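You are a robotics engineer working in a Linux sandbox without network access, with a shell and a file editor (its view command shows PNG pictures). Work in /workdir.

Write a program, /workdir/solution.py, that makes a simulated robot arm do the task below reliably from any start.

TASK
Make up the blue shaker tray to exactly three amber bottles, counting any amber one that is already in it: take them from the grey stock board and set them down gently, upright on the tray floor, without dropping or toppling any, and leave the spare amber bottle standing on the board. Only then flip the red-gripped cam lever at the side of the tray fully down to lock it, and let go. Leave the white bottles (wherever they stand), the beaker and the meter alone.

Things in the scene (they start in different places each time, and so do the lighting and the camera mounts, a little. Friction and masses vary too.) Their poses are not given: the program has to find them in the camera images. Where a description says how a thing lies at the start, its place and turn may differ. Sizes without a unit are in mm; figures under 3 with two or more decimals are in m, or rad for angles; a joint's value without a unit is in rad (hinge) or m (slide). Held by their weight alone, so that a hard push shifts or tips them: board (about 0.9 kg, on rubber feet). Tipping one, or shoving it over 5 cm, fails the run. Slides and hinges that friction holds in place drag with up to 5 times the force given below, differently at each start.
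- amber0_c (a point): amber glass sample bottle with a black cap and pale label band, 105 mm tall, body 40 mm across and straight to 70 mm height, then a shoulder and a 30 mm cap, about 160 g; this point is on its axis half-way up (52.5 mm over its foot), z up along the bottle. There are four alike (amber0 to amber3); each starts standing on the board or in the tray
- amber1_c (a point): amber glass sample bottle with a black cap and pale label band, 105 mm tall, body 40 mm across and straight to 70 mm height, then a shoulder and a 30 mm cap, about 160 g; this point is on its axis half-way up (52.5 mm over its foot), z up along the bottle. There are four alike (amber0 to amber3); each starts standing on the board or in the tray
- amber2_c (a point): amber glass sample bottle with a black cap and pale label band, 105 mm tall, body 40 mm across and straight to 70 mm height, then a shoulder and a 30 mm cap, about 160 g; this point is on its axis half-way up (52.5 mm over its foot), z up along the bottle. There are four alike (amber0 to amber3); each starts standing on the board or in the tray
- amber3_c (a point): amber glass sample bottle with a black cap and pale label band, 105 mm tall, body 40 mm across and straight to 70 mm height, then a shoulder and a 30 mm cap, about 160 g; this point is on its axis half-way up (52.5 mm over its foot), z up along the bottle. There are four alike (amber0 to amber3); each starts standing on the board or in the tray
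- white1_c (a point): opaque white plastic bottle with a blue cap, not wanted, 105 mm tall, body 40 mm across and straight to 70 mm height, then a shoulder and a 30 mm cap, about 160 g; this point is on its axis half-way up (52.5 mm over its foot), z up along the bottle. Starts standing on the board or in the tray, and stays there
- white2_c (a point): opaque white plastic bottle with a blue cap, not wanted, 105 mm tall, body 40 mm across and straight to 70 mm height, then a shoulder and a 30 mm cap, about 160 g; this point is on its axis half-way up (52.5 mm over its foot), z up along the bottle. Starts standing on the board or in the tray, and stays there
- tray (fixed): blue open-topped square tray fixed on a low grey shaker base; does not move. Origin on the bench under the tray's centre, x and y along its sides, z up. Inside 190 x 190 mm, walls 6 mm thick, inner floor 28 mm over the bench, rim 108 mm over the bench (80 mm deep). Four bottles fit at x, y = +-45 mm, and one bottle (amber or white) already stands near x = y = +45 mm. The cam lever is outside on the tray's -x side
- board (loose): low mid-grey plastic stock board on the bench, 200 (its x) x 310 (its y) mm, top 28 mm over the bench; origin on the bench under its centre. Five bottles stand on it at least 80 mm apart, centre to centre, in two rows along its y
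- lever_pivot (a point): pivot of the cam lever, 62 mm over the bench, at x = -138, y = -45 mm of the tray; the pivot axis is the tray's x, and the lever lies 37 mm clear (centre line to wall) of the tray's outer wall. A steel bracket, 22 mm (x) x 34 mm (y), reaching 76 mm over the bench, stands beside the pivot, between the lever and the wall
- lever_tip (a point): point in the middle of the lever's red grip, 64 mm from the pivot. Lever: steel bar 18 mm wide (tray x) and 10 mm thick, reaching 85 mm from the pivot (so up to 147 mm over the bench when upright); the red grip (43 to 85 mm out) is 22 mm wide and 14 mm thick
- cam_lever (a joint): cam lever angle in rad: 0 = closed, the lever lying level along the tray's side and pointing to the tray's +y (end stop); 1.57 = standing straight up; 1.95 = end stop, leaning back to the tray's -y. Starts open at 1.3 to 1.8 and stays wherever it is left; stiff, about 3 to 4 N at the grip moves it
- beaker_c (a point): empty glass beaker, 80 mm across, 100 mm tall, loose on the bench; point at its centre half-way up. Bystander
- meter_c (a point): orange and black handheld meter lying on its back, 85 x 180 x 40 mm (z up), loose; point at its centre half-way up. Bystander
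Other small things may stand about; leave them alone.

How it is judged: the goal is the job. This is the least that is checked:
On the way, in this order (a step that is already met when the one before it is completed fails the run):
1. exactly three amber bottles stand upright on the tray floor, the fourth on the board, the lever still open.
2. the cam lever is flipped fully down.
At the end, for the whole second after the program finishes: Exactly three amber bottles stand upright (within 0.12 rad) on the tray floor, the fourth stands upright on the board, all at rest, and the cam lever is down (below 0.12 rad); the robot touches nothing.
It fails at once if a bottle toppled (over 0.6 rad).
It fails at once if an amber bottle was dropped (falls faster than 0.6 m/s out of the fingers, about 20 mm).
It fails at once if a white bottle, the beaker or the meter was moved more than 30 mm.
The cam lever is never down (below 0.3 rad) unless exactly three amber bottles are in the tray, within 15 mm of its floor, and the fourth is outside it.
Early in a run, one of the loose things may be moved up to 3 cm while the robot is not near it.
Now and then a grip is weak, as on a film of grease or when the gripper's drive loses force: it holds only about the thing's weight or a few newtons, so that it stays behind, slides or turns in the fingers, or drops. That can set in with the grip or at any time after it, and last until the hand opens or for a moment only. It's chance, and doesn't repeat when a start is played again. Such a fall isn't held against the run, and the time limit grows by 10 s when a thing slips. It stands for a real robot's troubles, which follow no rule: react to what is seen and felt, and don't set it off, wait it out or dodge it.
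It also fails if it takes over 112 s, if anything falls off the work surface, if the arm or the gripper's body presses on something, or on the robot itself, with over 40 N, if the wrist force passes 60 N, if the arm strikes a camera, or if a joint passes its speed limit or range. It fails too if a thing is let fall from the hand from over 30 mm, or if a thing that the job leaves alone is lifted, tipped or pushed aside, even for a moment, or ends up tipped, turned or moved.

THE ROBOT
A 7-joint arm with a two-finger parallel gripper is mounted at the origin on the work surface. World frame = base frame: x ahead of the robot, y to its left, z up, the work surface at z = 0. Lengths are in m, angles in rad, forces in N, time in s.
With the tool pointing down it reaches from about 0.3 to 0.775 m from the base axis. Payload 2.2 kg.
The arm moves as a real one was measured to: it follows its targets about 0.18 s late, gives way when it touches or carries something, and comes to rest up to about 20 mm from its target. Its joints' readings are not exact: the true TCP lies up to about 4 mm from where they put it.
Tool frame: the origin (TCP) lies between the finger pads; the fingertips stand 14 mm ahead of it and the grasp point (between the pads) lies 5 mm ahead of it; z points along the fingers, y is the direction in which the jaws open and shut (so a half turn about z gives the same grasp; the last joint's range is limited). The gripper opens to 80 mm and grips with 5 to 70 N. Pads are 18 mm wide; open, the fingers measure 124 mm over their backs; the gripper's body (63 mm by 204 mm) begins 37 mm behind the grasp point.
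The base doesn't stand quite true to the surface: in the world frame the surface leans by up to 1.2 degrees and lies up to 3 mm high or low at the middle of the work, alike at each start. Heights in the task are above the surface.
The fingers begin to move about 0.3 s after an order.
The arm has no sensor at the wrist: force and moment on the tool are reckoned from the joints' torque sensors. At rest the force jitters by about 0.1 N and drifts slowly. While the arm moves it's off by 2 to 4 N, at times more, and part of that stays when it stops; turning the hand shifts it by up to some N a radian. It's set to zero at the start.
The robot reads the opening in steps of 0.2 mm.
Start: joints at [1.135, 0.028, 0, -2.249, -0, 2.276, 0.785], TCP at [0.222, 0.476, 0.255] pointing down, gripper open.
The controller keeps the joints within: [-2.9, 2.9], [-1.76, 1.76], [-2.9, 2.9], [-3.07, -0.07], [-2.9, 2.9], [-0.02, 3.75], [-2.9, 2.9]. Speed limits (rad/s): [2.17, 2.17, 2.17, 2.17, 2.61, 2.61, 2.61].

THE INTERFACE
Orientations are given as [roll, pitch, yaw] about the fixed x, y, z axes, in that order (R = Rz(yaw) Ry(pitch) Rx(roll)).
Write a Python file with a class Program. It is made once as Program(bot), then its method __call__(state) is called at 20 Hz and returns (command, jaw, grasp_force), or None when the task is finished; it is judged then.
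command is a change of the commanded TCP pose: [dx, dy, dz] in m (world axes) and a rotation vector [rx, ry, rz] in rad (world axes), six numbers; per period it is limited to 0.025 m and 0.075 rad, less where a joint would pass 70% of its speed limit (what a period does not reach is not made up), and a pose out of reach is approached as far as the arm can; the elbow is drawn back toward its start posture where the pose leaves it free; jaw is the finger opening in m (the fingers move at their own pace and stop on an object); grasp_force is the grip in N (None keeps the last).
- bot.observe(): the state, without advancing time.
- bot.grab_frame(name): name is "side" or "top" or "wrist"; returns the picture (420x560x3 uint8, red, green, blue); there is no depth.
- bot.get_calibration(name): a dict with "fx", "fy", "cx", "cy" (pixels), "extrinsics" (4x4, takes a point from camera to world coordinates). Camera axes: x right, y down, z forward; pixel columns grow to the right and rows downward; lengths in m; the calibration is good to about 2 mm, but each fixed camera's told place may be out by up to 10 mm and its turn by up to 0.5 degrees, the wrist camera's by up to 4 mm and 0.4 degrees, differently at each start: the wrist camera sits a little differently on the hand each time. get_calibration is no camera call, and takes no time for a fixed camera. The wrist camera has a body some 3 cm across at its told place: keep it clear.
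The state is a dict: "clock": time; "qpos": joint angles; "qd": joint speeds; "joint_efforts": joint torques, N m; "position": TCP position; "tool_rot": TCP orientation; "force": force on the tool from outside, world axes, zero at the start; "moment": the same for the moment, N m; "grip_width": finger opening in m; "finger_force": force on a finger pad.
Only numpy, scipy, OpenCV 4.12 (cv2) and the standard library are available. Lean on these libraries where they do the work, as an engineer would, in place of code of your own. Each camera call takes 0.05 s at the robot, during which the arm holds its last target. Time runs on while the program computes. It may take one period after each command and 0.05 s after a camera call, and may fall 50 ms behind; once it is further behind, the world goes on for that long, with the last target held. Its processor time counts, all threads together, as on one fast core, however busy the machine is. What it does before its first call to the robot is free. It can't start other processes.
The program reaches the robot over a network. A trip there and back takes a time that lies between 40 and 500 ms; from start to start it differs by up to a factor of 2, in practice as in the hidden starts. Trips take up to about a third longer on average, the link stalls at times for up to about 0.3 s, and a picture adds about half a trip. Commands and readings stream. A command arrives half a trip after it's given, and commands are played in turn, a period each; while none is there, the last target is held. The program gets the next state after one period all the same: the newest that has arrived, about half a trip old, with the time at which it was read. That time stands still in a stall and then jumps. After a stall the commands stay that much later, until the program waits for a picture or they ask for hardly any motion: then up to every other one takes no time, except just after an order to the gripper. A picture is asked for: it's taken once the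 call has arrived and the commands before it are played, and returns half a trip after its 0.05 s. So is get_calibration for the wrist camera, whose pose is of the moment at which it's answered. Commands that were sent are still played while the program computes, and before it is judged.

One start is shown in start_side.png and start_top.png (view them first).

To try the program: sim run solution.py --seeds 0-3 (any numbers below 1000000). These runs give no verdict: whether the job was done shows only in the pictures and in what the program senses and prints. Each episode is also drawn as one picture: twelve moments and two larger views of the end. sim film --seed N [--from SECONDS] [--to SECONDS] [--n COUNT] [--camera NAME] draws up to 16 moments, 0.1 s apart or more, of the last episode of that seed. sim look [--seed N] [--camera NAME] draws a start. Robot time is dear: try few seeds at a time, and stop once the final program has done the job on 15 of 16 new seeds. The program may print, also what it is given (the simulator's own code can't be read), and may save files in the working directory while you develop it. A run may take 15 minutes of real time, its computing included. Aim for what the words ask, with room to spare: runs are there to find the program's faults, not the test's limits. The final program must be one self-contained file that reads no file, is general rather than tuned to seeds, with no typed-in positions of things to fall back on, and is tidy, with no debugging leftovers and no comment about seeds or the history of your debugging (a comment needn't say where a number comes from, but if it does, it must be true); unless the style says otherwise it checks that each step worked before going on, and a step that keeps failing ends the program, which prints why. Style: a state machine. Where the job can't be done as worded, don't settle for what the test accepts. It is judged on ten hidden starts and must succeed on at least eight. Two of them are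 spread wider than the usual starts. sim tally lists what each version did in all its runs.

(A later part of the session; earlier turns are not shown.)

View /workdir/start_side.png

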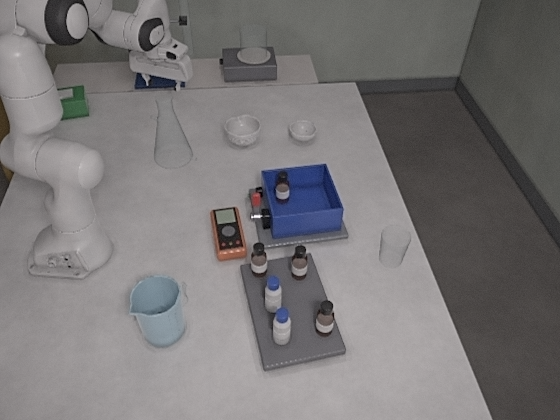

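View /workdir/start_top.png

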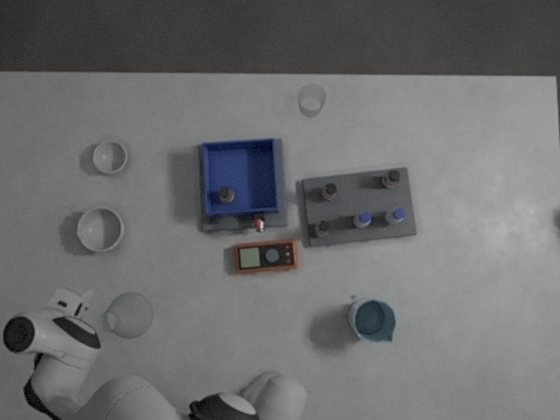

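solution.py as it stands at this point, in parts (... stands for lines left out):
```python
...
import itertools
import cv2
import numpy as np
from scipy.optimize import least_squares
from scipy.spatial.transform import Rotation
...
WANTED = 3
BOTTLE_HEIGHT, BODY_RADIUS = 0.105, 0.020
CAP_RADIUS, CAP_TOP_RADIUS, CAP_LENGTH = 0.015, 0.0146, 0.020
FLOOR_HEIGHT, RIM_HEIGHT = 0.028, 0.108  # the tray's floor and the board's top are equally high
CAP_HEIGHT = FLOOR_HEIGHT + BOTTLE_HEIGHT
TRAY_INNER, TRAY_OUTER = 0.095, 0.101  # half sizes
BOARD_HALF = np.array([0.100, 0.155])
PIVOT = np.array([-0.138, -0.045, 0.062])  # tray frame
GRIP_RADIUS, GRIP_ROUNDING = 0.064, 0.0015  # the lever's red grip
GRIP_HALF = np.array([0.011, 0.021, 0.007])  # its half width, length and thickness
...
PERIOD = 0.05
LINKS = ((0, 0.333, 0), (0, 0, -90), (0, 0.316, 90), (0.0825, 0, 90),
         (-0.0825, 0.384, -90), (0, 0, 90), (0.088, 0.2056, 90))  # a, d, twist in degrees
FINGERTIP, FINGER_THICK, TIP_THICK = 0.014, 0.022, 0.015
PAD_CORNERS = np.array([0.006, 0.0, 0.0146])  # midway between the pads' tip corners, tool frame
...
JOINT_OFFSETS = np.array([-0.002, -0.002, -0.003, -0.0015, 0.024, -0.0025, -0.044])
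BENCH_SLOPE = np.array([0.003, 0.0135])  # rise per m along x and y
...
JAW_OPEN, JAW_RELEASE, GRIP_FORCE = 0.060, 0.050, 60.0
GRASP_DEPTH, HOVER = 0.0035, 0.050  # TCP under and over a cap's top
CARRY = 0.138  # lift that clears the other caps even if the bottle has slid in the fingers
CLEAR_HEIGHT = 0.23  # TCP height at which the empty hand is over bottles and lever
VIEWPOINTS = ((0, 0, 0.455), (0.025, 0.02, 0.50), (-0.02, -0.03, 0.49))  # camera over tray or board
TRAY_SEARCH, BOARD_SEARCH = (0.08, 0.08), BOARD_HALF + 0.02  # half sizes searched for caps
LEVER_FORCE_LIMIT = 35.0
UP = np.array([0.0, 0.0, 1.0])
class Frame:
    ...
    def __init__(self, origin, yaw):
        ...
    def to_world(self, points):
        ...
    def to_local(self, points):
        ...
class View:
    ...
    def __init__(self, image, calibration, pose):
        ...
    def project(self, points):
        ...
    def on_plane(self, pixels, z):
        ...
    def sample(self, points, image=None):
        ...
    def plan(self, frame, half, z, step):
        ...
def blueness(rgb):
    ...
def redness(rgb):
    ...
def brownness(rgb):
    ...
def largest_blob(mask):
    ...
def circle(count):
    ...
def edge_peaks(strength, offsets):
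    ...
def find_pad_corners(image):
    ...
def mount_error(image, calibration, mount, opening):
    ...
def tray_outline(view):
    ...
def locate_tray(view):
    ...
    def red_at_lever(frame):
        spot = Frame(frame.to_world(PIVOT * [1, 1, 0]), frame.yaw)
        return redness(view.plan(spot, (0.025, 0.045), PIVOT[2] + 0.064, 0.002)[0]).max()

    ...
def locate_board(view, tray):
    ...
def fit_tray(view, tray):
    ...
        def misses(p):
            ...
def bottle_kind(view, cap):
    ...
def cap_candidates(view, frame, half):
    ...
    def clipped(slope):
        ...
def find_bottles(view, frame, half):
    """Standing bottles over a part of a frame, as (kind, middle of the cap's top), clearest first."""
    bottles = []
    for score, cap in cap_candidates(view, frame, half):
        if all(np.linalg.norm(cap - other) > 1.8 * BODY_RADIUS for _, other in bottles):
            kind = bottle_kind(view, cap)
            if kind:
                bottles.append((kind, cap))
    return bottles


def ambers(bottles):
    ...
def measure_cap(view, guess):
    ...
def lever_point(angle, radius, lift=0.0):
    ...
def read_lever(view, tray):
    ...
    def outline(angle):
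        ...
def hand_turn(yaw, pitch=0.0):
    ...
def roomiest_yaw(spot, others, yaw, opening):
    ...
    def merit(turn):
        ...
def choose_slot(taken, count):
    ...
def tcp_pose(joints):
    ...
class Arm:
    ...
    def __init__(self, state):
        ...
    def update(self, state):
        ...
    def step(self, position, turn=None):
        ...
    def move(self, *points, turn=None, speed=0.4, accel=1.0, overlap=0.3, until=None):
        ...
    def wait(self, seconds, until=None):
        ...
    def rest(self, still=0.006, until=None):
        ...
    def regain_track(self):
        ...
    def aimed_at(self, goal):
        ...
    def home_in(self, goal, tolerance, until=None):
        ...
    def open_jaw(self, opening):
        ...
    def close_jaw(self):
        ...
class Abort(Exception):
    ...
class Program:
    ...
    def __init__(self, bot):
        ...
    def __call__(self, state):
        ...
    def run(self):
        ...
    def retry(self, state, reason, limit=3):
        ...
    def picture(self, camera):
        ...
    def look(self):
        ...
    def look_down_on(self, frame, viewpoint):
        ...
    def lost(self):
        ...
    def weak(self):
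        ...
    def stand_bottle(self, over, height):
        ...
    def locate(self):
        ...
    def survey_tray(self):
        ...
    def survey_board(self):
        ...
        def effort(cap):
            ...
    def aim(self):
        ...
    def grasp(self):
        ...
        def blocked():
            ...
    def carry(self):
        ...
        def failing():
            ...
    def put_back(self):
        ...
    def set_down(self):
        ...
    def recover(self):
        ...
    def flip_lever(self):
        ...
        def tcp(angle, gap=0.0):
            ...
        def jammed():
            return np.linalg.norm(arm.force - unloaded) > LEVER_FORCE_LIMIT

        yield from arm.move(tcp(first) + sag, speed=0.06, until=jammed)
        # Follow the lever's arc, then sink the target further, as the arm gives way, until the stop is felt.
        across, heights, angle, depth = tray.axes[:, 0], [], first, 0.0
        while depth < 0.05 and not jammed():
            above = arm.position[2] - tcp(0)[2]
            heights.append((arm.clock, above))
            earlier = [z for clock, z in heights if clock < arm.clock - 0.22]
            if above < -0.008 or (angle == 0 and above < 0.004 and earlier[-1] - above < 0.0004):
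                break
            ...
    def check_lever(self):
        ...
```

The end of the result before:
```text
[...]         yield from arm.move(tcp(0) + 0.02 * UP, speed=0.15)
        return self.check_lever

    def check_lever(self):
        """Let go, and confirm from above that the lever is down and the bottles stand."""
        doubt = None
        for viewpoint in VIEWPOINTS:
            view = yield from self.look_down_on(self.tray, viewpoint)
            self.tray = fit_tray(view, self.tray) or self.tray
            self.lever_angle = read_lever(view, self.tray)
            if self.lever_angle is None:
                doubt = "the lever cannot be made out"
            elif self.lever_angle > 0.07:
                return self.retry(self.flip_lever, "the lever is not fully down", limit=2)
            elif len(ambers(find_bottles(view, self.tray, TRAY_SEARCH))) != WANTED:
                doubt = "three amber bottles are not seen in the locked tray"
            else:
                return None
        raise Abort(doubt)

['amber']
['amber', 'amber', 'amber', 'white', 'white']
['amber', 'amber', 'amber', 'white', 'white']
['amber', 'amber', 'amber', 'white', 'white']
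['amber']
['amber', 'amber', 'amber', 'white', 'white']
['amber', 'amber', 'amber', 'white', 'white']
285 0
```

```bash
cd /workdir; python3 - <<'E'
s=open('solution.py').read()
def rep(a,b):
    global s
    assert s.count(a)==1,(a,s.count(a)); s=s.replace(a,b)
rep("""            if above < -0.008 or (angle == 0 and above < 0.004 and earlier[-1] - above < 0.0004):
""","""            stalled = len(earlier) > 0 and earlier[-1] - above < 0.0004
            if above < -0.008 or (angle == 0 and above < 0.004 and stalled):
""")
rep("PIVOT[2] + 0.064","PIVOT[2] + GRIP_RADIUS")
rep("for score, cap in cap_candidates","for _, cap in cap_candidates")
open('solution.py','w').write(s)
E
sed -n 333,515p solution.py
cat > fin.sh <<'E'
cd /workdir; sim run solution.py --seeds $1 | tee -a d/final.txt | grep -Ev '^ *[0-9.]+ s  (surv|aim|grasp|carry|set_d|locate|flip|check)|printed'
E
sh fin.sh 100-107
```

```text
    cap = places[score.argmax()]
    offsets = np.arange(-0.002, 0.002, 0.00015)
    across = view.sample(cap + outline[:, None] + offsets[:, None] * rays[:, None], shade)
    shifts, _ = edge_peaks(np.abs(np.gradient(across, axis=1)), offsets)
    fit = least_squares(lambda p: rays[:, :2] @ p[:2] + p[2] - shifts, np.zeros(3), loss="cauchy", f_scale=0.0004)
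    return cap + [*fit.x[:2], 0]

def lever_point(angle, radius, lift=0.0):
    """A point of the lever in the tray frame; lift is toward the face that is pushed."""
    c, s = np.cos(angle), np.sin(angle)
    return PIVOT + np.array([0, radius * c - lift * s, radius * s + lift * c])


def read_lever(view, tray):
    """The lever angle at which the grip's outline best covers the red pixels, or None."""

    def outline(angle):
        box = np.array(list(itertools.product((-1, 1), repeat=3))) * (GRIP_HALF - GRIP_ROUNDING)
        corners = [lever_point(angle, GRIP_RADIUS + along, lift) + [x, 0, 0] for x, along, lift in box]
        return view.project(tray.to_world(corners))

    angles = np.arange(-0.2, 2.1, 0.015)
    outlines = np.array([outline(a) for a in angles])
    low = np.maximum(outlines.min((0, 1)).astype(int), 0)
    high = outlines.max((0, 1)).astype(int)
    patch = redness(view.image[low[1]:high[1], low[0]:high[0]])
    if not patch.size or patch.max() < 0.2:
        return None
    red = patch > 0.55 * np.percentile(patch, 98)
    covers = []
    for corners in outlines:
        mask = np.zeros(red.shape, np.uint8)
        cv2.fillConvexPoly(mask, cv2.convexHull(((corners - low) * 16).astype(np.int32)), 1, shift=4)
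        covers.append((mask & red).sum() / (mask | red).sum())
    return float(angles[np.argmax(covers)]) if max(covers) > 0.35 else None


# Planning

def hand_turn(yaw, pitch=0.0):
    """Tool pointing down with the camera toward yaw; pitch swings the fingers toward the camera's side."""
    return Rotation.from_euler("xyz", [np.pi, -pitch, yaw])


def roomiest_yaw(spot, others, yaw, opening):
    """The hand's turn near yaw that keeps the open fingers clear of other caps."""
    def merit(turn):
        room = 0.03
        for other in others:
            x, y, _ = np.abs(Frame(spot, yaw + turn).to_local(other))
            room = min(room, np.hypot(max(x - 0.011, 0), max(y - opening / 2 - FINGER_THICK, 0)) - CAP_RADIUS)
        return room - 0.008 * abs(turn)

    return yaw + max(np.linspace(-1.0, 1.0, 11), key=merit)


def choose_slot(taken, count):
    """The next of `count` places (tray frame) that together leave the most room."""
    ticks = np.linspace(-0.056, 0.056, 9)
    spots = np.array(list(itertools.product(ticks, ticks)))
    to_wall = TRAY_INNER - np.abs(spots).max(1) - BODY_RADIUS
    to_taken = np.min([np.linalg.norm(spots - t[:2], axis=1) for t in taken] + [np.full(len(spots), 0.2)], 0)
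    to_taken -= 2 * BODY_RADIUS
    between = np.linalg.norm(spots[:, None] - spots, axis=2) - 2 * BODY_RADIUS
    sets = np.array(list(itertools.combinations(np.flatnonzero(to_taken > 0.012), count)))
    if not len(sets):
        return None
    gaps = [1.6 * to_wall[sets], to_taken[sets]]
    gaps += [between[sets[:, [a]], sets[:, [b]]] for a, b in itertools.combinations(range(count), 2)]
    best = sets[np.argmin((np.maximum(np.hstack(gaps), 1e-3) ** -3).sum(1))]
    return spots[best[np.argmax(to_taken[best])]]


# Motion

def tcp_pose(joints):
    """Forward kinematics (modified Denavit-Hartenberg)."""
    pose = np.eye(4)
    for (a, d, twist), angle in zip(LINKS, joints):
        c, s, ct, st = np.cos(angle), np.sin(angle), np.cos(np.radians(twist)), np.sin(np.radians(twist))
        pose = pose @ [[c, -s, 0, a], [s * ct, c * ct, -st, -d * st], [s * st, c * st, ct, d * ct], [0, 0, 0, 1]]
    return pose


class Arm:
    """Moves and waits, each a generator of one command per period."""

    def __init__(self, state):
        self.update(state)
        self.target, self.target_turn = self.position, self.turn
        self.sent, self.sent_turn = self.told[:3, 3], Rotation.from_matrix(self.told[:3, :3])
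        self.jaw = 0.08
        self.lag = 0.5  # s from giving a command until the readings show its effect

    def update(self, state):
        """Take in a reading: `told` is the hand's pose as reported, `pose` with the joint offsets."""
        self.clock, self.width = state["clock"], state["grip_width"]
        self.force, self.pad_force = np.array(state["force"]), state["finger_force"]
        self.told = np.eye(4)
        self.told[:3, :3] = Rotation.from_euler("xyz", state["tool_rot"]).as_matrix()
        self.told[:3, 3] = state["position"]
        joints = np.array(state["qpos"])
        self.error = tcp_pose(joints + JOINT_OFFSETS) @ np.linalg.inv(tcp_pose(joints))
        self.pose = self.error @ self.told
        self.position, self.turn = self.pose[:3, 3], Rotation.from_matrix(self.pose[:3, :3])

    def step(self, position, turn=None):
        """The command that sets the target to this pose."""
        self.target = np.array(position)
        self.target_turn = self.target_turn if turn is None else turn
        sent = self.target + self.told[:3, 3] - self.position
        sent_turn = Rotation.from_matrix(self.error[:3, :3].T) * self.target_turn
        command = np.r_[sent - self.sent, (sent_turn * self.sent_turn.inv()).as_rotvec()]
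        self.sent, self.sent_turn = sent, sent_turn
        return command

    def move(self, *points, turn=None, speed=0.4, accel=1.0, overlap=0.3, until=None):
        """Smooth move through the points with rounded corners; False if `until` cut it short."""
        start, start_turn = self.target, self.target_turn
        legs = np.diff([start, *points], axis=0)
        spin = np.zeros(3) if turn is None else (turn * start_turn.inv()).as_rotvec()
        lengths = np.linalg.norm(legs, axis=1)
        times = np.maximum(np.maximum(1.57 * lengths / speed, np.sqrt(4.93 * lengths / np.asarray(accel))), 0.15)
        if legs[-1, 2] < 0:
            times[-1] *= 1.35
        main = np.argmax(np.linalg.norm(legs[:, :2], axis=1))
        times[main] = max(times[main], 1.57 * np.linalg.norm(spin) / 1.0)
        begins = np.r_[0, np.cumsum(times[:-1] - overlap * np.minimum(times[:-1], times[1:]))]
        for t in np.arange(PERIOD, begins[-1] + times[-1] + PERIOD, PERIOD):
            if until and until():
                return False
            done = 0.5 - 0.5 * np.cos(np.pi * np.clip((t - begins) / times, 0, 1))
            yield self.step(start + done @ legs, Rotation.from_rotvec(spin * done[main]) * start_turn)
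        return True

    def wait(self, seconds, until=None):
        """Hold the target until the readings are that much newer; False if `until` cut it short."""
        end = self.clock + seconds
        while self.clock < end:
            if until and until():
                return False
            yield self.step(self.target)
        return True

    def rest(self, still=0.006, until=None):
        """Wait until the commands given have been played and the hand is slower than `still`."""
        yield from self.wait(self.lag, until)
        for _ in range(15):
            before, then = self.position, self.clock
            if not (yield from self.wait(0.09, until)):
                return False
            slow = np.linalg.norm(self.position - before) < still * (self.clock - then)
            if slow and np.linalg.norm(self.position - self.target) < 0.03:
                break
        return True

    def regain_track(self):
        """At rest in free air: if the controller fell short of the commands, count on from where the hand is."""
        if np.linalg.norm(self.position - self.target) > 0.012:
            self.target, self.sent = self.position, self.told[:3, 3]

    def aimed_at(self, goal):
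        """The target that brings the hand, now at rest, to the goal in spite of its sag."""
        return self.target + goal - self.position

    def home_in(self, goal, tolerance, until=None):
        """Nudge the resting hand until it is within tolerance of the goal on each tool axis."""
        for attempt in range(5):
            if np.all(np.abs(self.turn.inv().apply(goal - self.position)) < tolerance):
                return True
            if attempt == 4:
                return False
            yield from self.move(self.aimed_at(goal), until=until)
            if not (yield from self.rest(until=until)):
                return False

    def open_jaw(self, opening):
        """Open the fingers; False if they did not get there."""
        self.jaw = opening
        return not (yield from self.wait(self.lag + 1.5, lambda: self.width > opening - 0.003))

    def close_jaw(self):
        """Close the fingers until they press on something or meet."""
seed 100: ran (68.81 s, 0.69 s of it while the program computed)
  peaks (forces smoothed over 0.04 s; joint_speed as a share of its limit): {'wrist_N': 13.46, 'joint_speed': 0.5}
    Done: three amber bottles in the tray, the spare on the board, lever locked.
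seed 101: ran (71.38 s, 0.68 s of it while the program computed)
  peaks (forces smoothed over 0.04 s; joint_speed as a share of its limit): {'wrist_N': 25.35, 'joint_speed': 0.42}
    Done: three amber bottles in the tray, the spare on the board, lever locked.
seed 102: ran (73.43 s, 0.53 s of it while the program computed)
  peaks (forces smoothed over 0.04 s; joint_speed as a share of its limit): {'wrist_N': 20.3, 'joint_speed': 0.44}
    Done: three amber bottles in the tray, the spare on the board, lever locked.
seed 103: ran (54.18 s, 0.23 s of it while the program computed)
  peaks (forces smoothed over 0.04 s; joint_speed as a share of its limit): {'wrist_N': 13.77, 'joint_speed': 0.46}
    Done: three amber bottles in the tray, the spare on the board, lever locked.
seed 104: ran (71.76 s, 0.65 s of it while the program computed)
  peaks (forces smoothed over 0.04 s; joint_speed as a share of its limit): {'wrist_N': 20.82, 'joint_speed': 0.44}
    Done: three amber bottles in the tray, the spare on the board, lever locked.
seed 105: ran (69.98 s, 0.64 s of it while the program computed)
  peaks (forces smoothed over 0.04 s; joint_speed as a share of its limit): {'wrist_N': 22.08, 'joint_speed': 0.45}
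    Done: three amber bottles in the tray, the spare on the board, lever locked.
seed 106: ran (62.07 s, 0.52 s of it while the program computed)
  peaks (forces smoothed over 0.04 s; joint_speed as a share of its limit): {'wrist_N': 21.52, 'joint_speed': 0.44}
     29.3 s  put_back
             the grip was weak; trying again
    Done: three amber bottles in the tray, the spare on the board, lever locked.
seed 107: ran (57.91 s, 0.54 s of it while the program computed)
  peaks (forces smoothed over 0.04 s; joint_speed as a share of its limit): {'wrist_N': 24.41, 'joint_speed': 0.39}
    Done: three amber bottles in the tray, the spare on the board, lever locked.
seed 100 drawn, picture: /workdir/pics/film_40_100.png
seed 101 drawn, picture: /workdir/pics/film_40_101.png
seed 102 drawn, picture: /workdir/pics/film_40_102.png
seed 103 drawn, picture: /workdir/pics/film_40_103.png
seed 104 drawn, picture: /workdir/pics/film_40_104.png
seed 105 drawn, picture: /workdir/pics/film_40_105.png
seed 106 drawn, picture: /workdir/pics/film_40_106.png
seed 107 drawn, picture: /workdir/pics/film_40_107.png
8 run
```

```bash
cd /workdir; sh fin.sh 108-115; cat > ends.py <<'E'
import cv2,glob,sys,numpy as np
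o=[]
for s in range(int(sys.argv[1]),int(sys.argv[2])+1):
    im=cv2.imread(sorted(glob.glob(f'pics/film_*_{s}.png'))[-1]);e=cv2.resize(im[675:],None,fx=.72,fy=.72,interpolation=cv2.INTER_AREA);cv2.putText(e,str(s),(5,50),0,.9,(0,255,255),2);o.append(e)
cv2.imwrite(sys.argv[3],np.vstack([np.hstack(o[i:i+2]) for i in range(0,len(o),2)]))
E
python3 ends.py 100 107 d/e1.png; python3 ends.py 108 115 d/e2.png
```

View /workdir/d/e1.png

View /workdir/d/e2.png

```text
seed 108: ran (52.53 s, 0.44 s of it while the program computed)
  peaks (forces smoothed over 0.04 s; joint_speed as a share of its limit): {'wrist_N': 20.46, 'joint_speed': 0.38}
    Done: three amber bottles in the tray, the spare on the board, lever locked.
seed 109: ran (70.58 s, 0.49 s of it while the program computed)
  peaks (forces smoothed over 0.04 s; joint_speed as a share of its limit): {'wrist_N': 24.4, 'joint_speed': 0.47}
    Done: three amber bottles in the tray, the spare on the board, lever locked.
seed 110: ran (53.41 s, 0.42 s of it while the program computed)
  peaks (forces smoothed over 0.04 s; joint_speed as a share of its limit): {'wrist_N': 16.02, 'joint_speed': 0.47}
    Done: three amber bottles in the tray, the spare on the board, lever locked.
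seed 111: ran (54.38 s, 0.42 s of it while the program computed)
  peaks (forces smoothed over 0.04 s; joint_speed as a share of its limit): {'wrist_N': 18.08, 'joint_speed': 0.42}
    Done: three amber bottles in the tray, the spare on the board, lever locked.
seed 112: ran (54.06 s, 0.53 s of it while the program computed)
  peaks (forces smoothed over 0.04 s; joint_speed as a share of its limit): {'wrist_N': 11.02, 'joint_speed': 0.41}
    Done: three amber bottles in the tray, the spare on the board, lever locked.
seed 113: ran (54.52 s, 0.53 s of it while the program computed)
  peaks (forces smoothed over 0.04 s; joint_speed as a share of its limit): {'wrist_N': 23.96, 'joint_speed': 0.62}
    Done: three amber bottles in the tray, the spare on the board, lever locked.
seed 114: ran (70.55 s, 0.56 s of it while the program computed)
  peaks (forces smoothed over 0.04 s; joint_speed as a share of its limit): {'wrist_N': 15.19, 'joint_speed': 0.5}
    Done: three amber bottles in the tray, the spare on the board, lever locked.
seed 115: ran (73.04 s, 0.38 s of it while the program computed)
  peaks (forces smoothed over 0.04 s; joint_speed as a share of its limit): {'wrist_N': 17.2, 'joint_speed': 0.51}
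    Done: three amber bottles in the tray, the spare on the board, lever locked.
seed 108 drawn, picture: /workdir/pics/film_48_108.png
seed 109 drawn, picture: /workdir/pics/film_48_109.png
seed 110 drawn, picture: /workdir/pics/film_48_110.png
seed 111 drawn, picture: /workdir/pics/film_48_111.png
seed 112 drawn, picture: /workdir/pics/film_48_112.png
seed 113 drawn, picture: /workdir/pics/film_48_113.png
seed 114 drawn, picture: /workdir/pics/film_48_114.png
seed 115 drawn, picture: /workdir/pics/film_48_115.png
8 run
```

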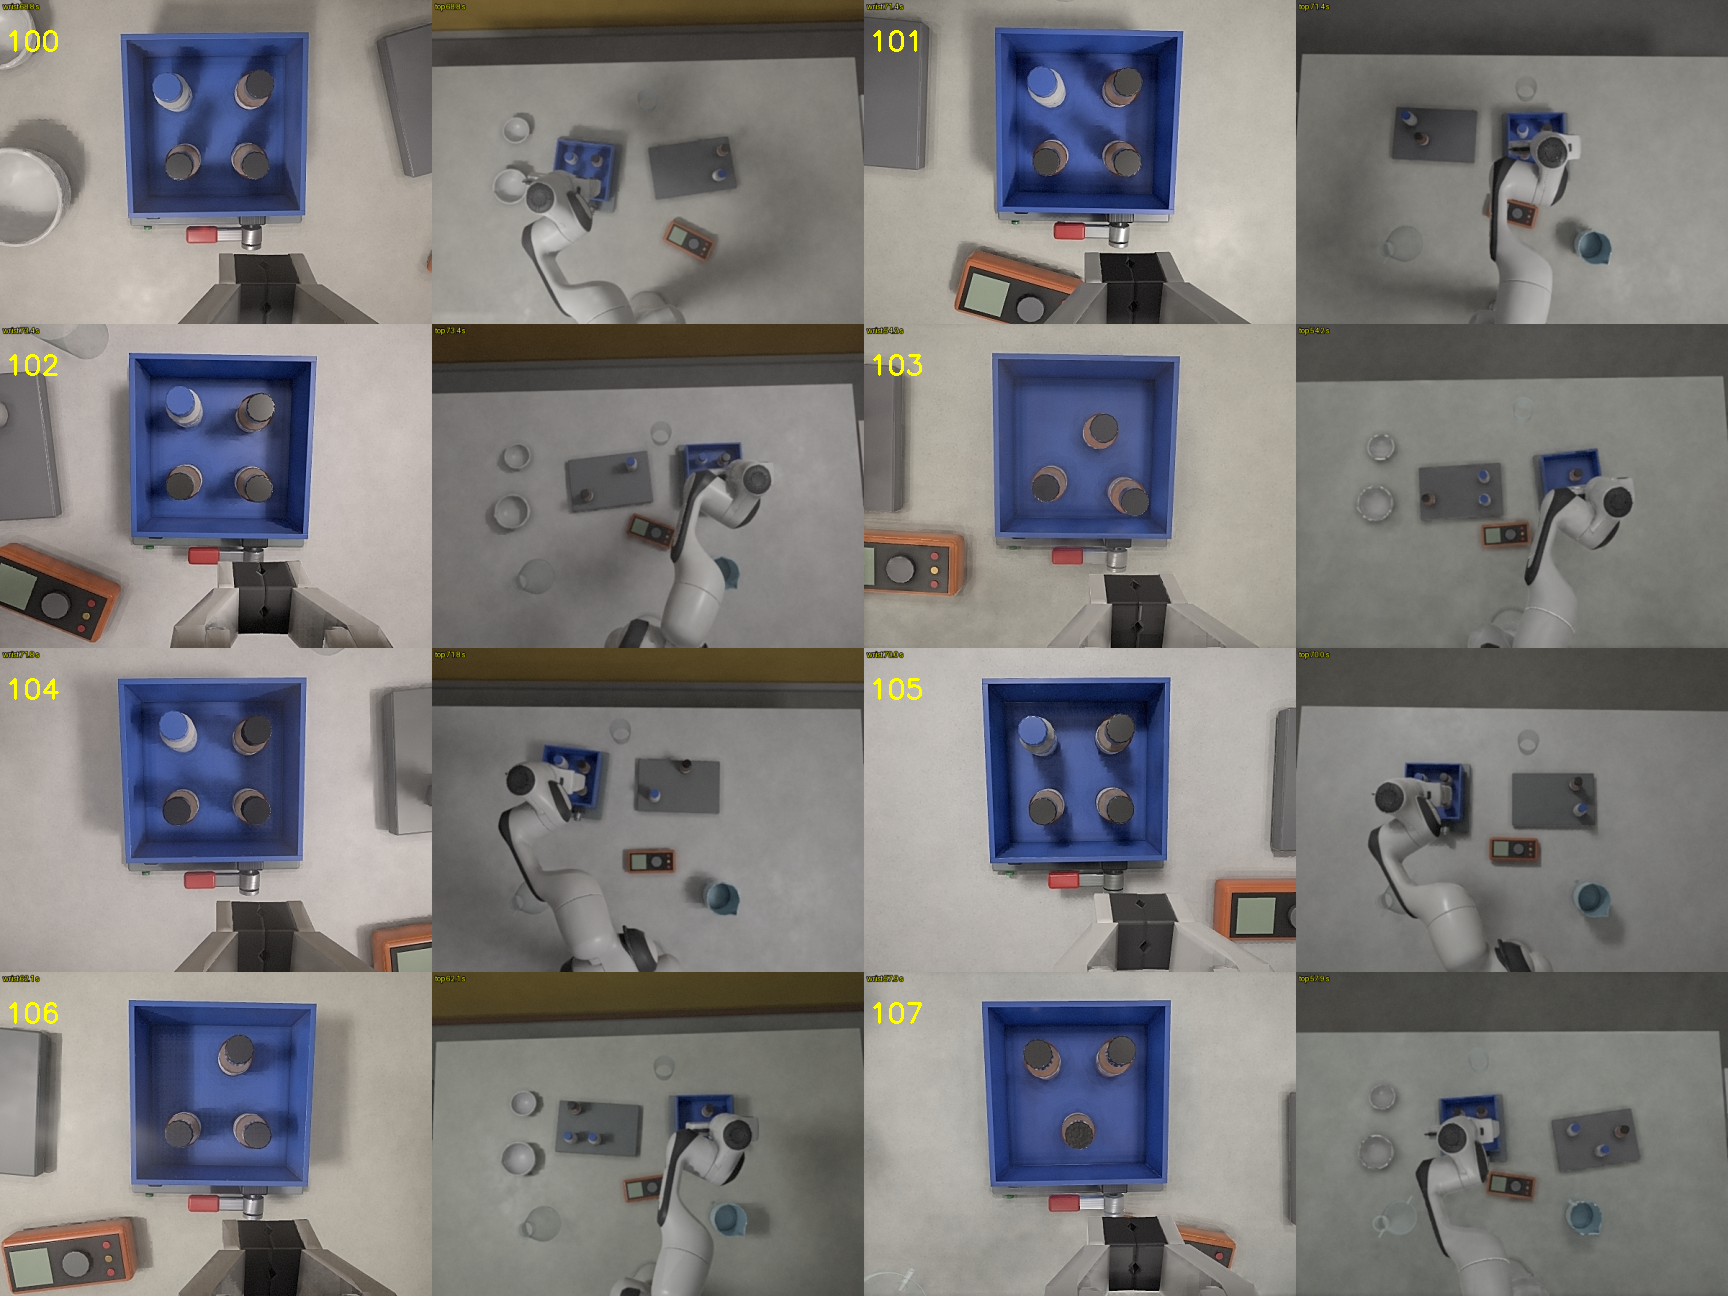

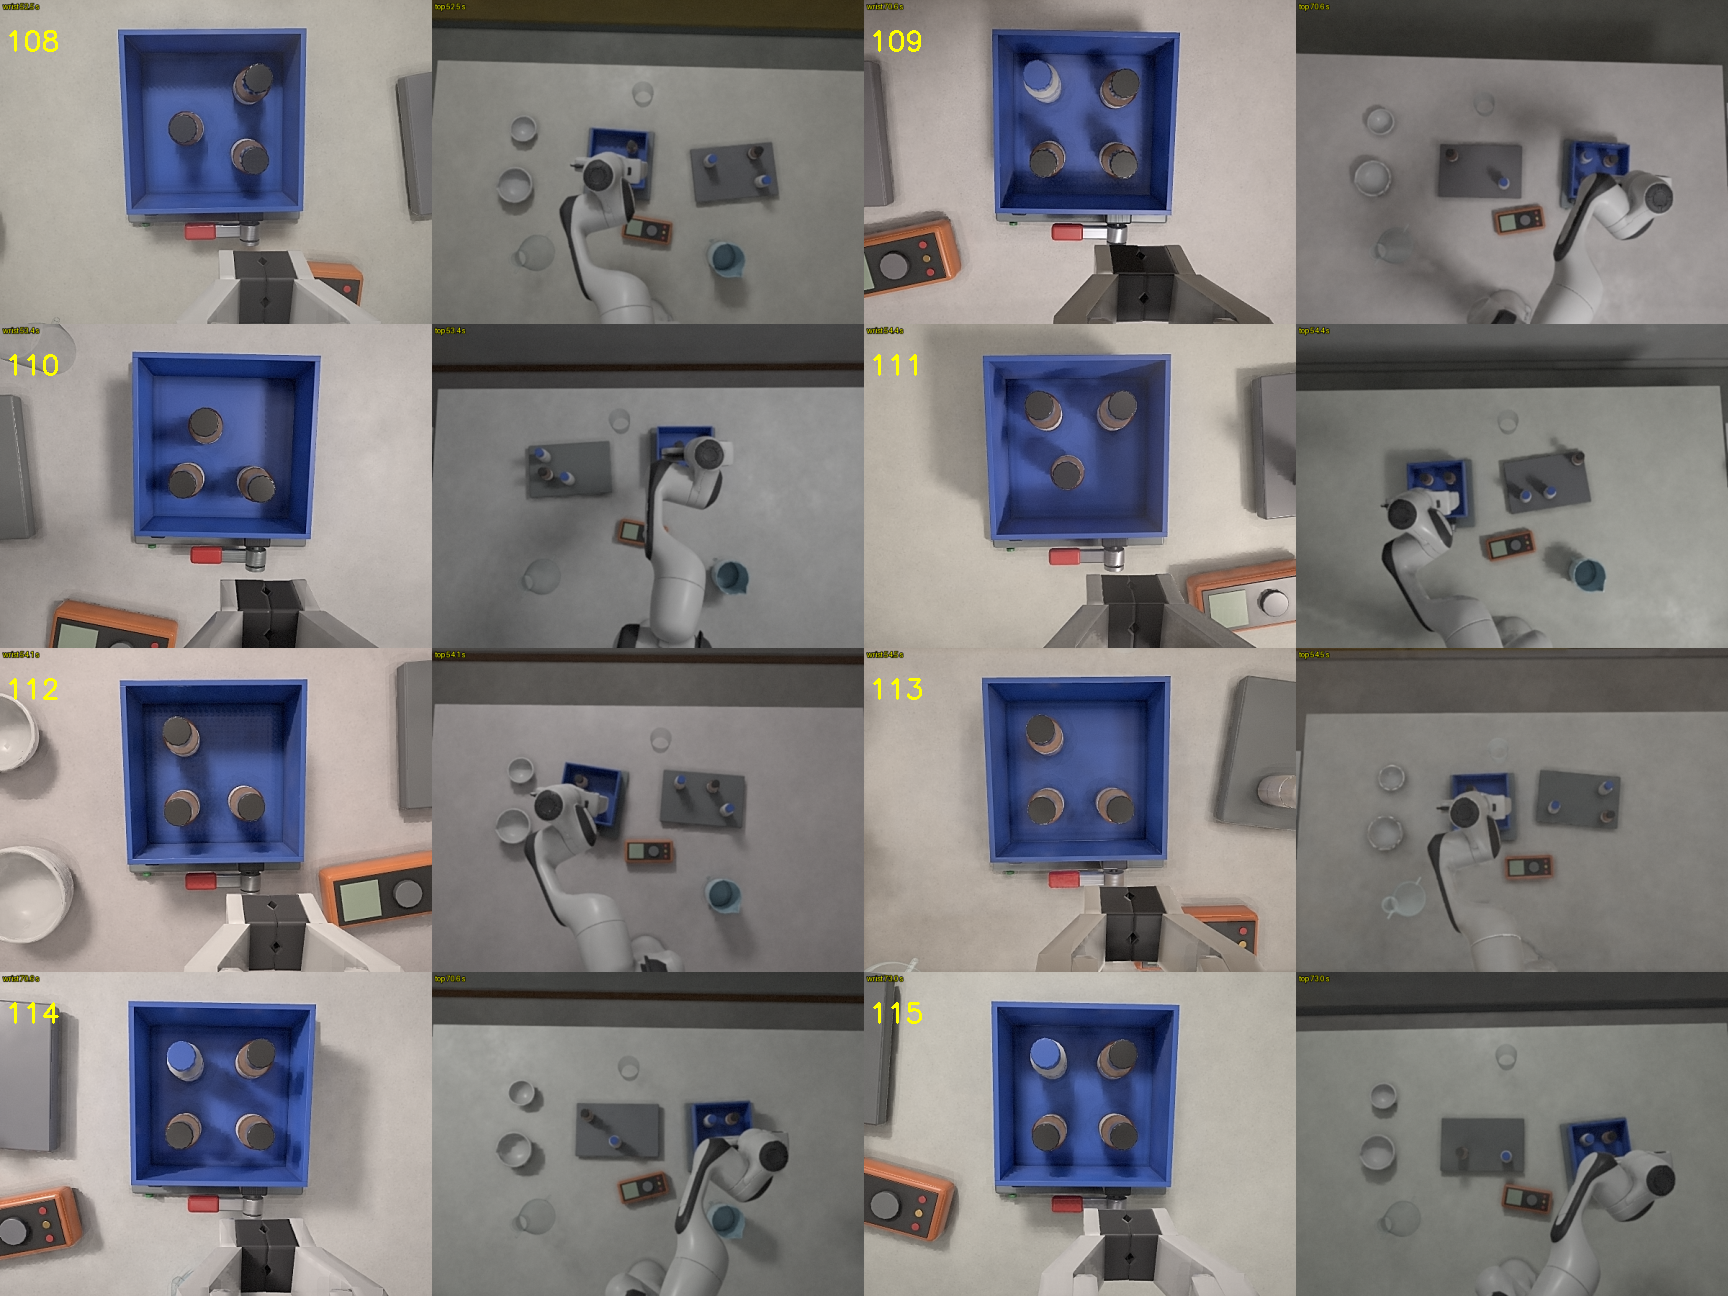

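```bash
cd /workdir; grep -A28 "seed 114: ran" d/final.txt | tail -6; a=$(sim film --seed 114 --from 59 --to 68 --n 12 --camera side | awk '{print $NF}' | tail -1); cp $a d/f1.png; b=$(sim film --seed 106 --from 28.3 --to 33 --n 12 --camera wrist | awk '{print $NF}'| tail -1); cp $b d/f2.png; sim tally solution.py
```

View /workdir/d/f1.png

View /workdir/d/f2.png

```text
     56.3 s  survey_board
     58.7 s  flip_lever
     66.6 s  check_lever
    Done: three amber bottles in the tray, the spare on the board, lever locked.
seed 115: ran (73.04 s, 0.38 s of it while the program computed)
  peaks (forces smoothed over 0.04 s; joint_speed as a share of its limit): {'wrist_N': 17.2, 'joint_speed': 0.51}
version 1, probe.py: 2 runs, on seeds 2-3; peak wrist force 1 N, highest fall 0 mm, largest shift of a thing to be left alone 0 mm
version 2, dev.py: 2 runs, on seeds 2-3; peak wrist force 26 N, highest fall 0 mm, largest shift of a thing to be left alone 0 mm
version 3, cal.py: 2 runs, on seeds 2-3; peak wrist force 2 N, highest fall 0 mm, largest shift of a thing to be left alone 0 mm
version 4, dev.py: 6 runs, on seeds 3-8; peak wrist force 40 N, highest fall 0 mm, largest shift of a thing to be left alone 0 mm
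version 5, dev.py: 12 runs, on seeds 3-14; peak wrist force 27 N, highest fall 0 mm, largest shift of a thing to be left alone 0 mm
version 6, dev.py: 8 runs, on seeds 4,6,9-11,15-17; peak wrist force 27 N, highest fall 0 mm, largest shift of a thing to be left alone 0 mm
version 7, solution.py as it stands: 16 runs, on seeds 100-115; peak wrist force 25 N, highest fall 0 mm, largest shift of a thing to be left alone 0 mm
```

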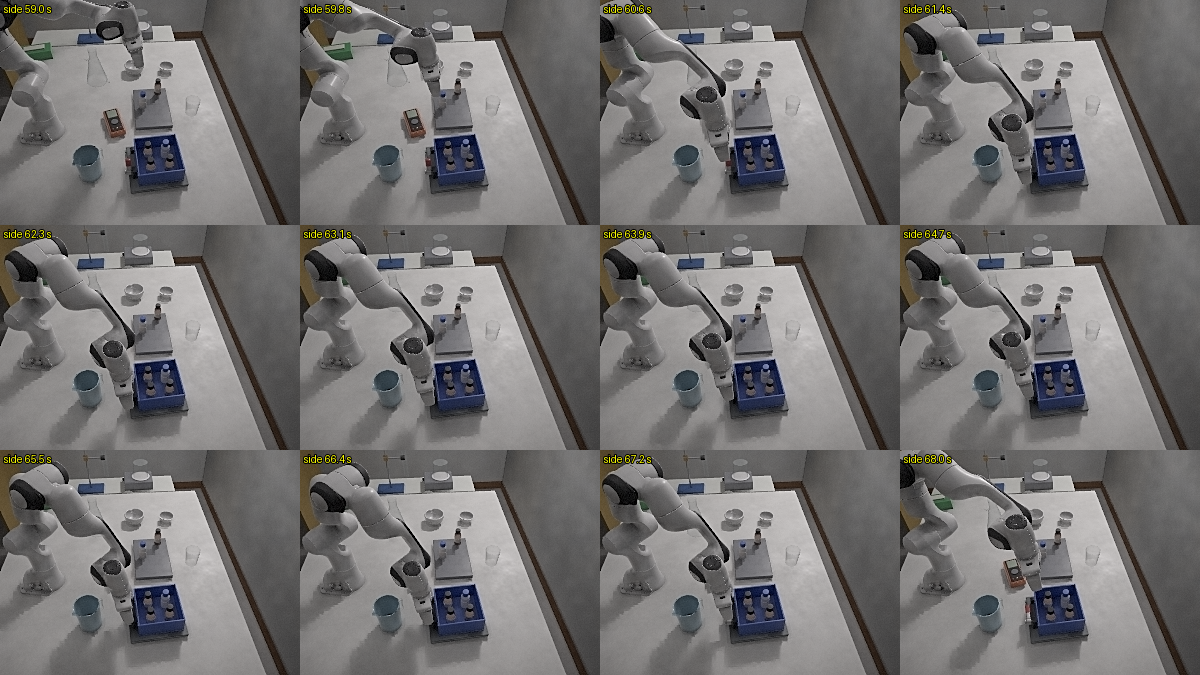

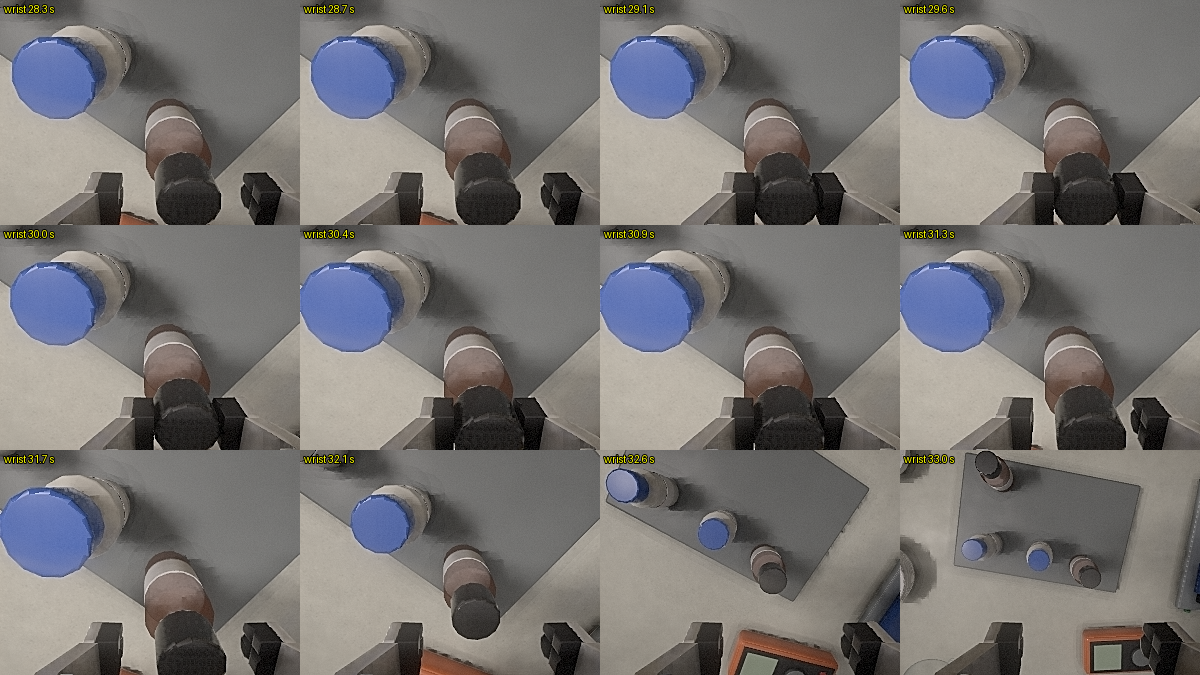

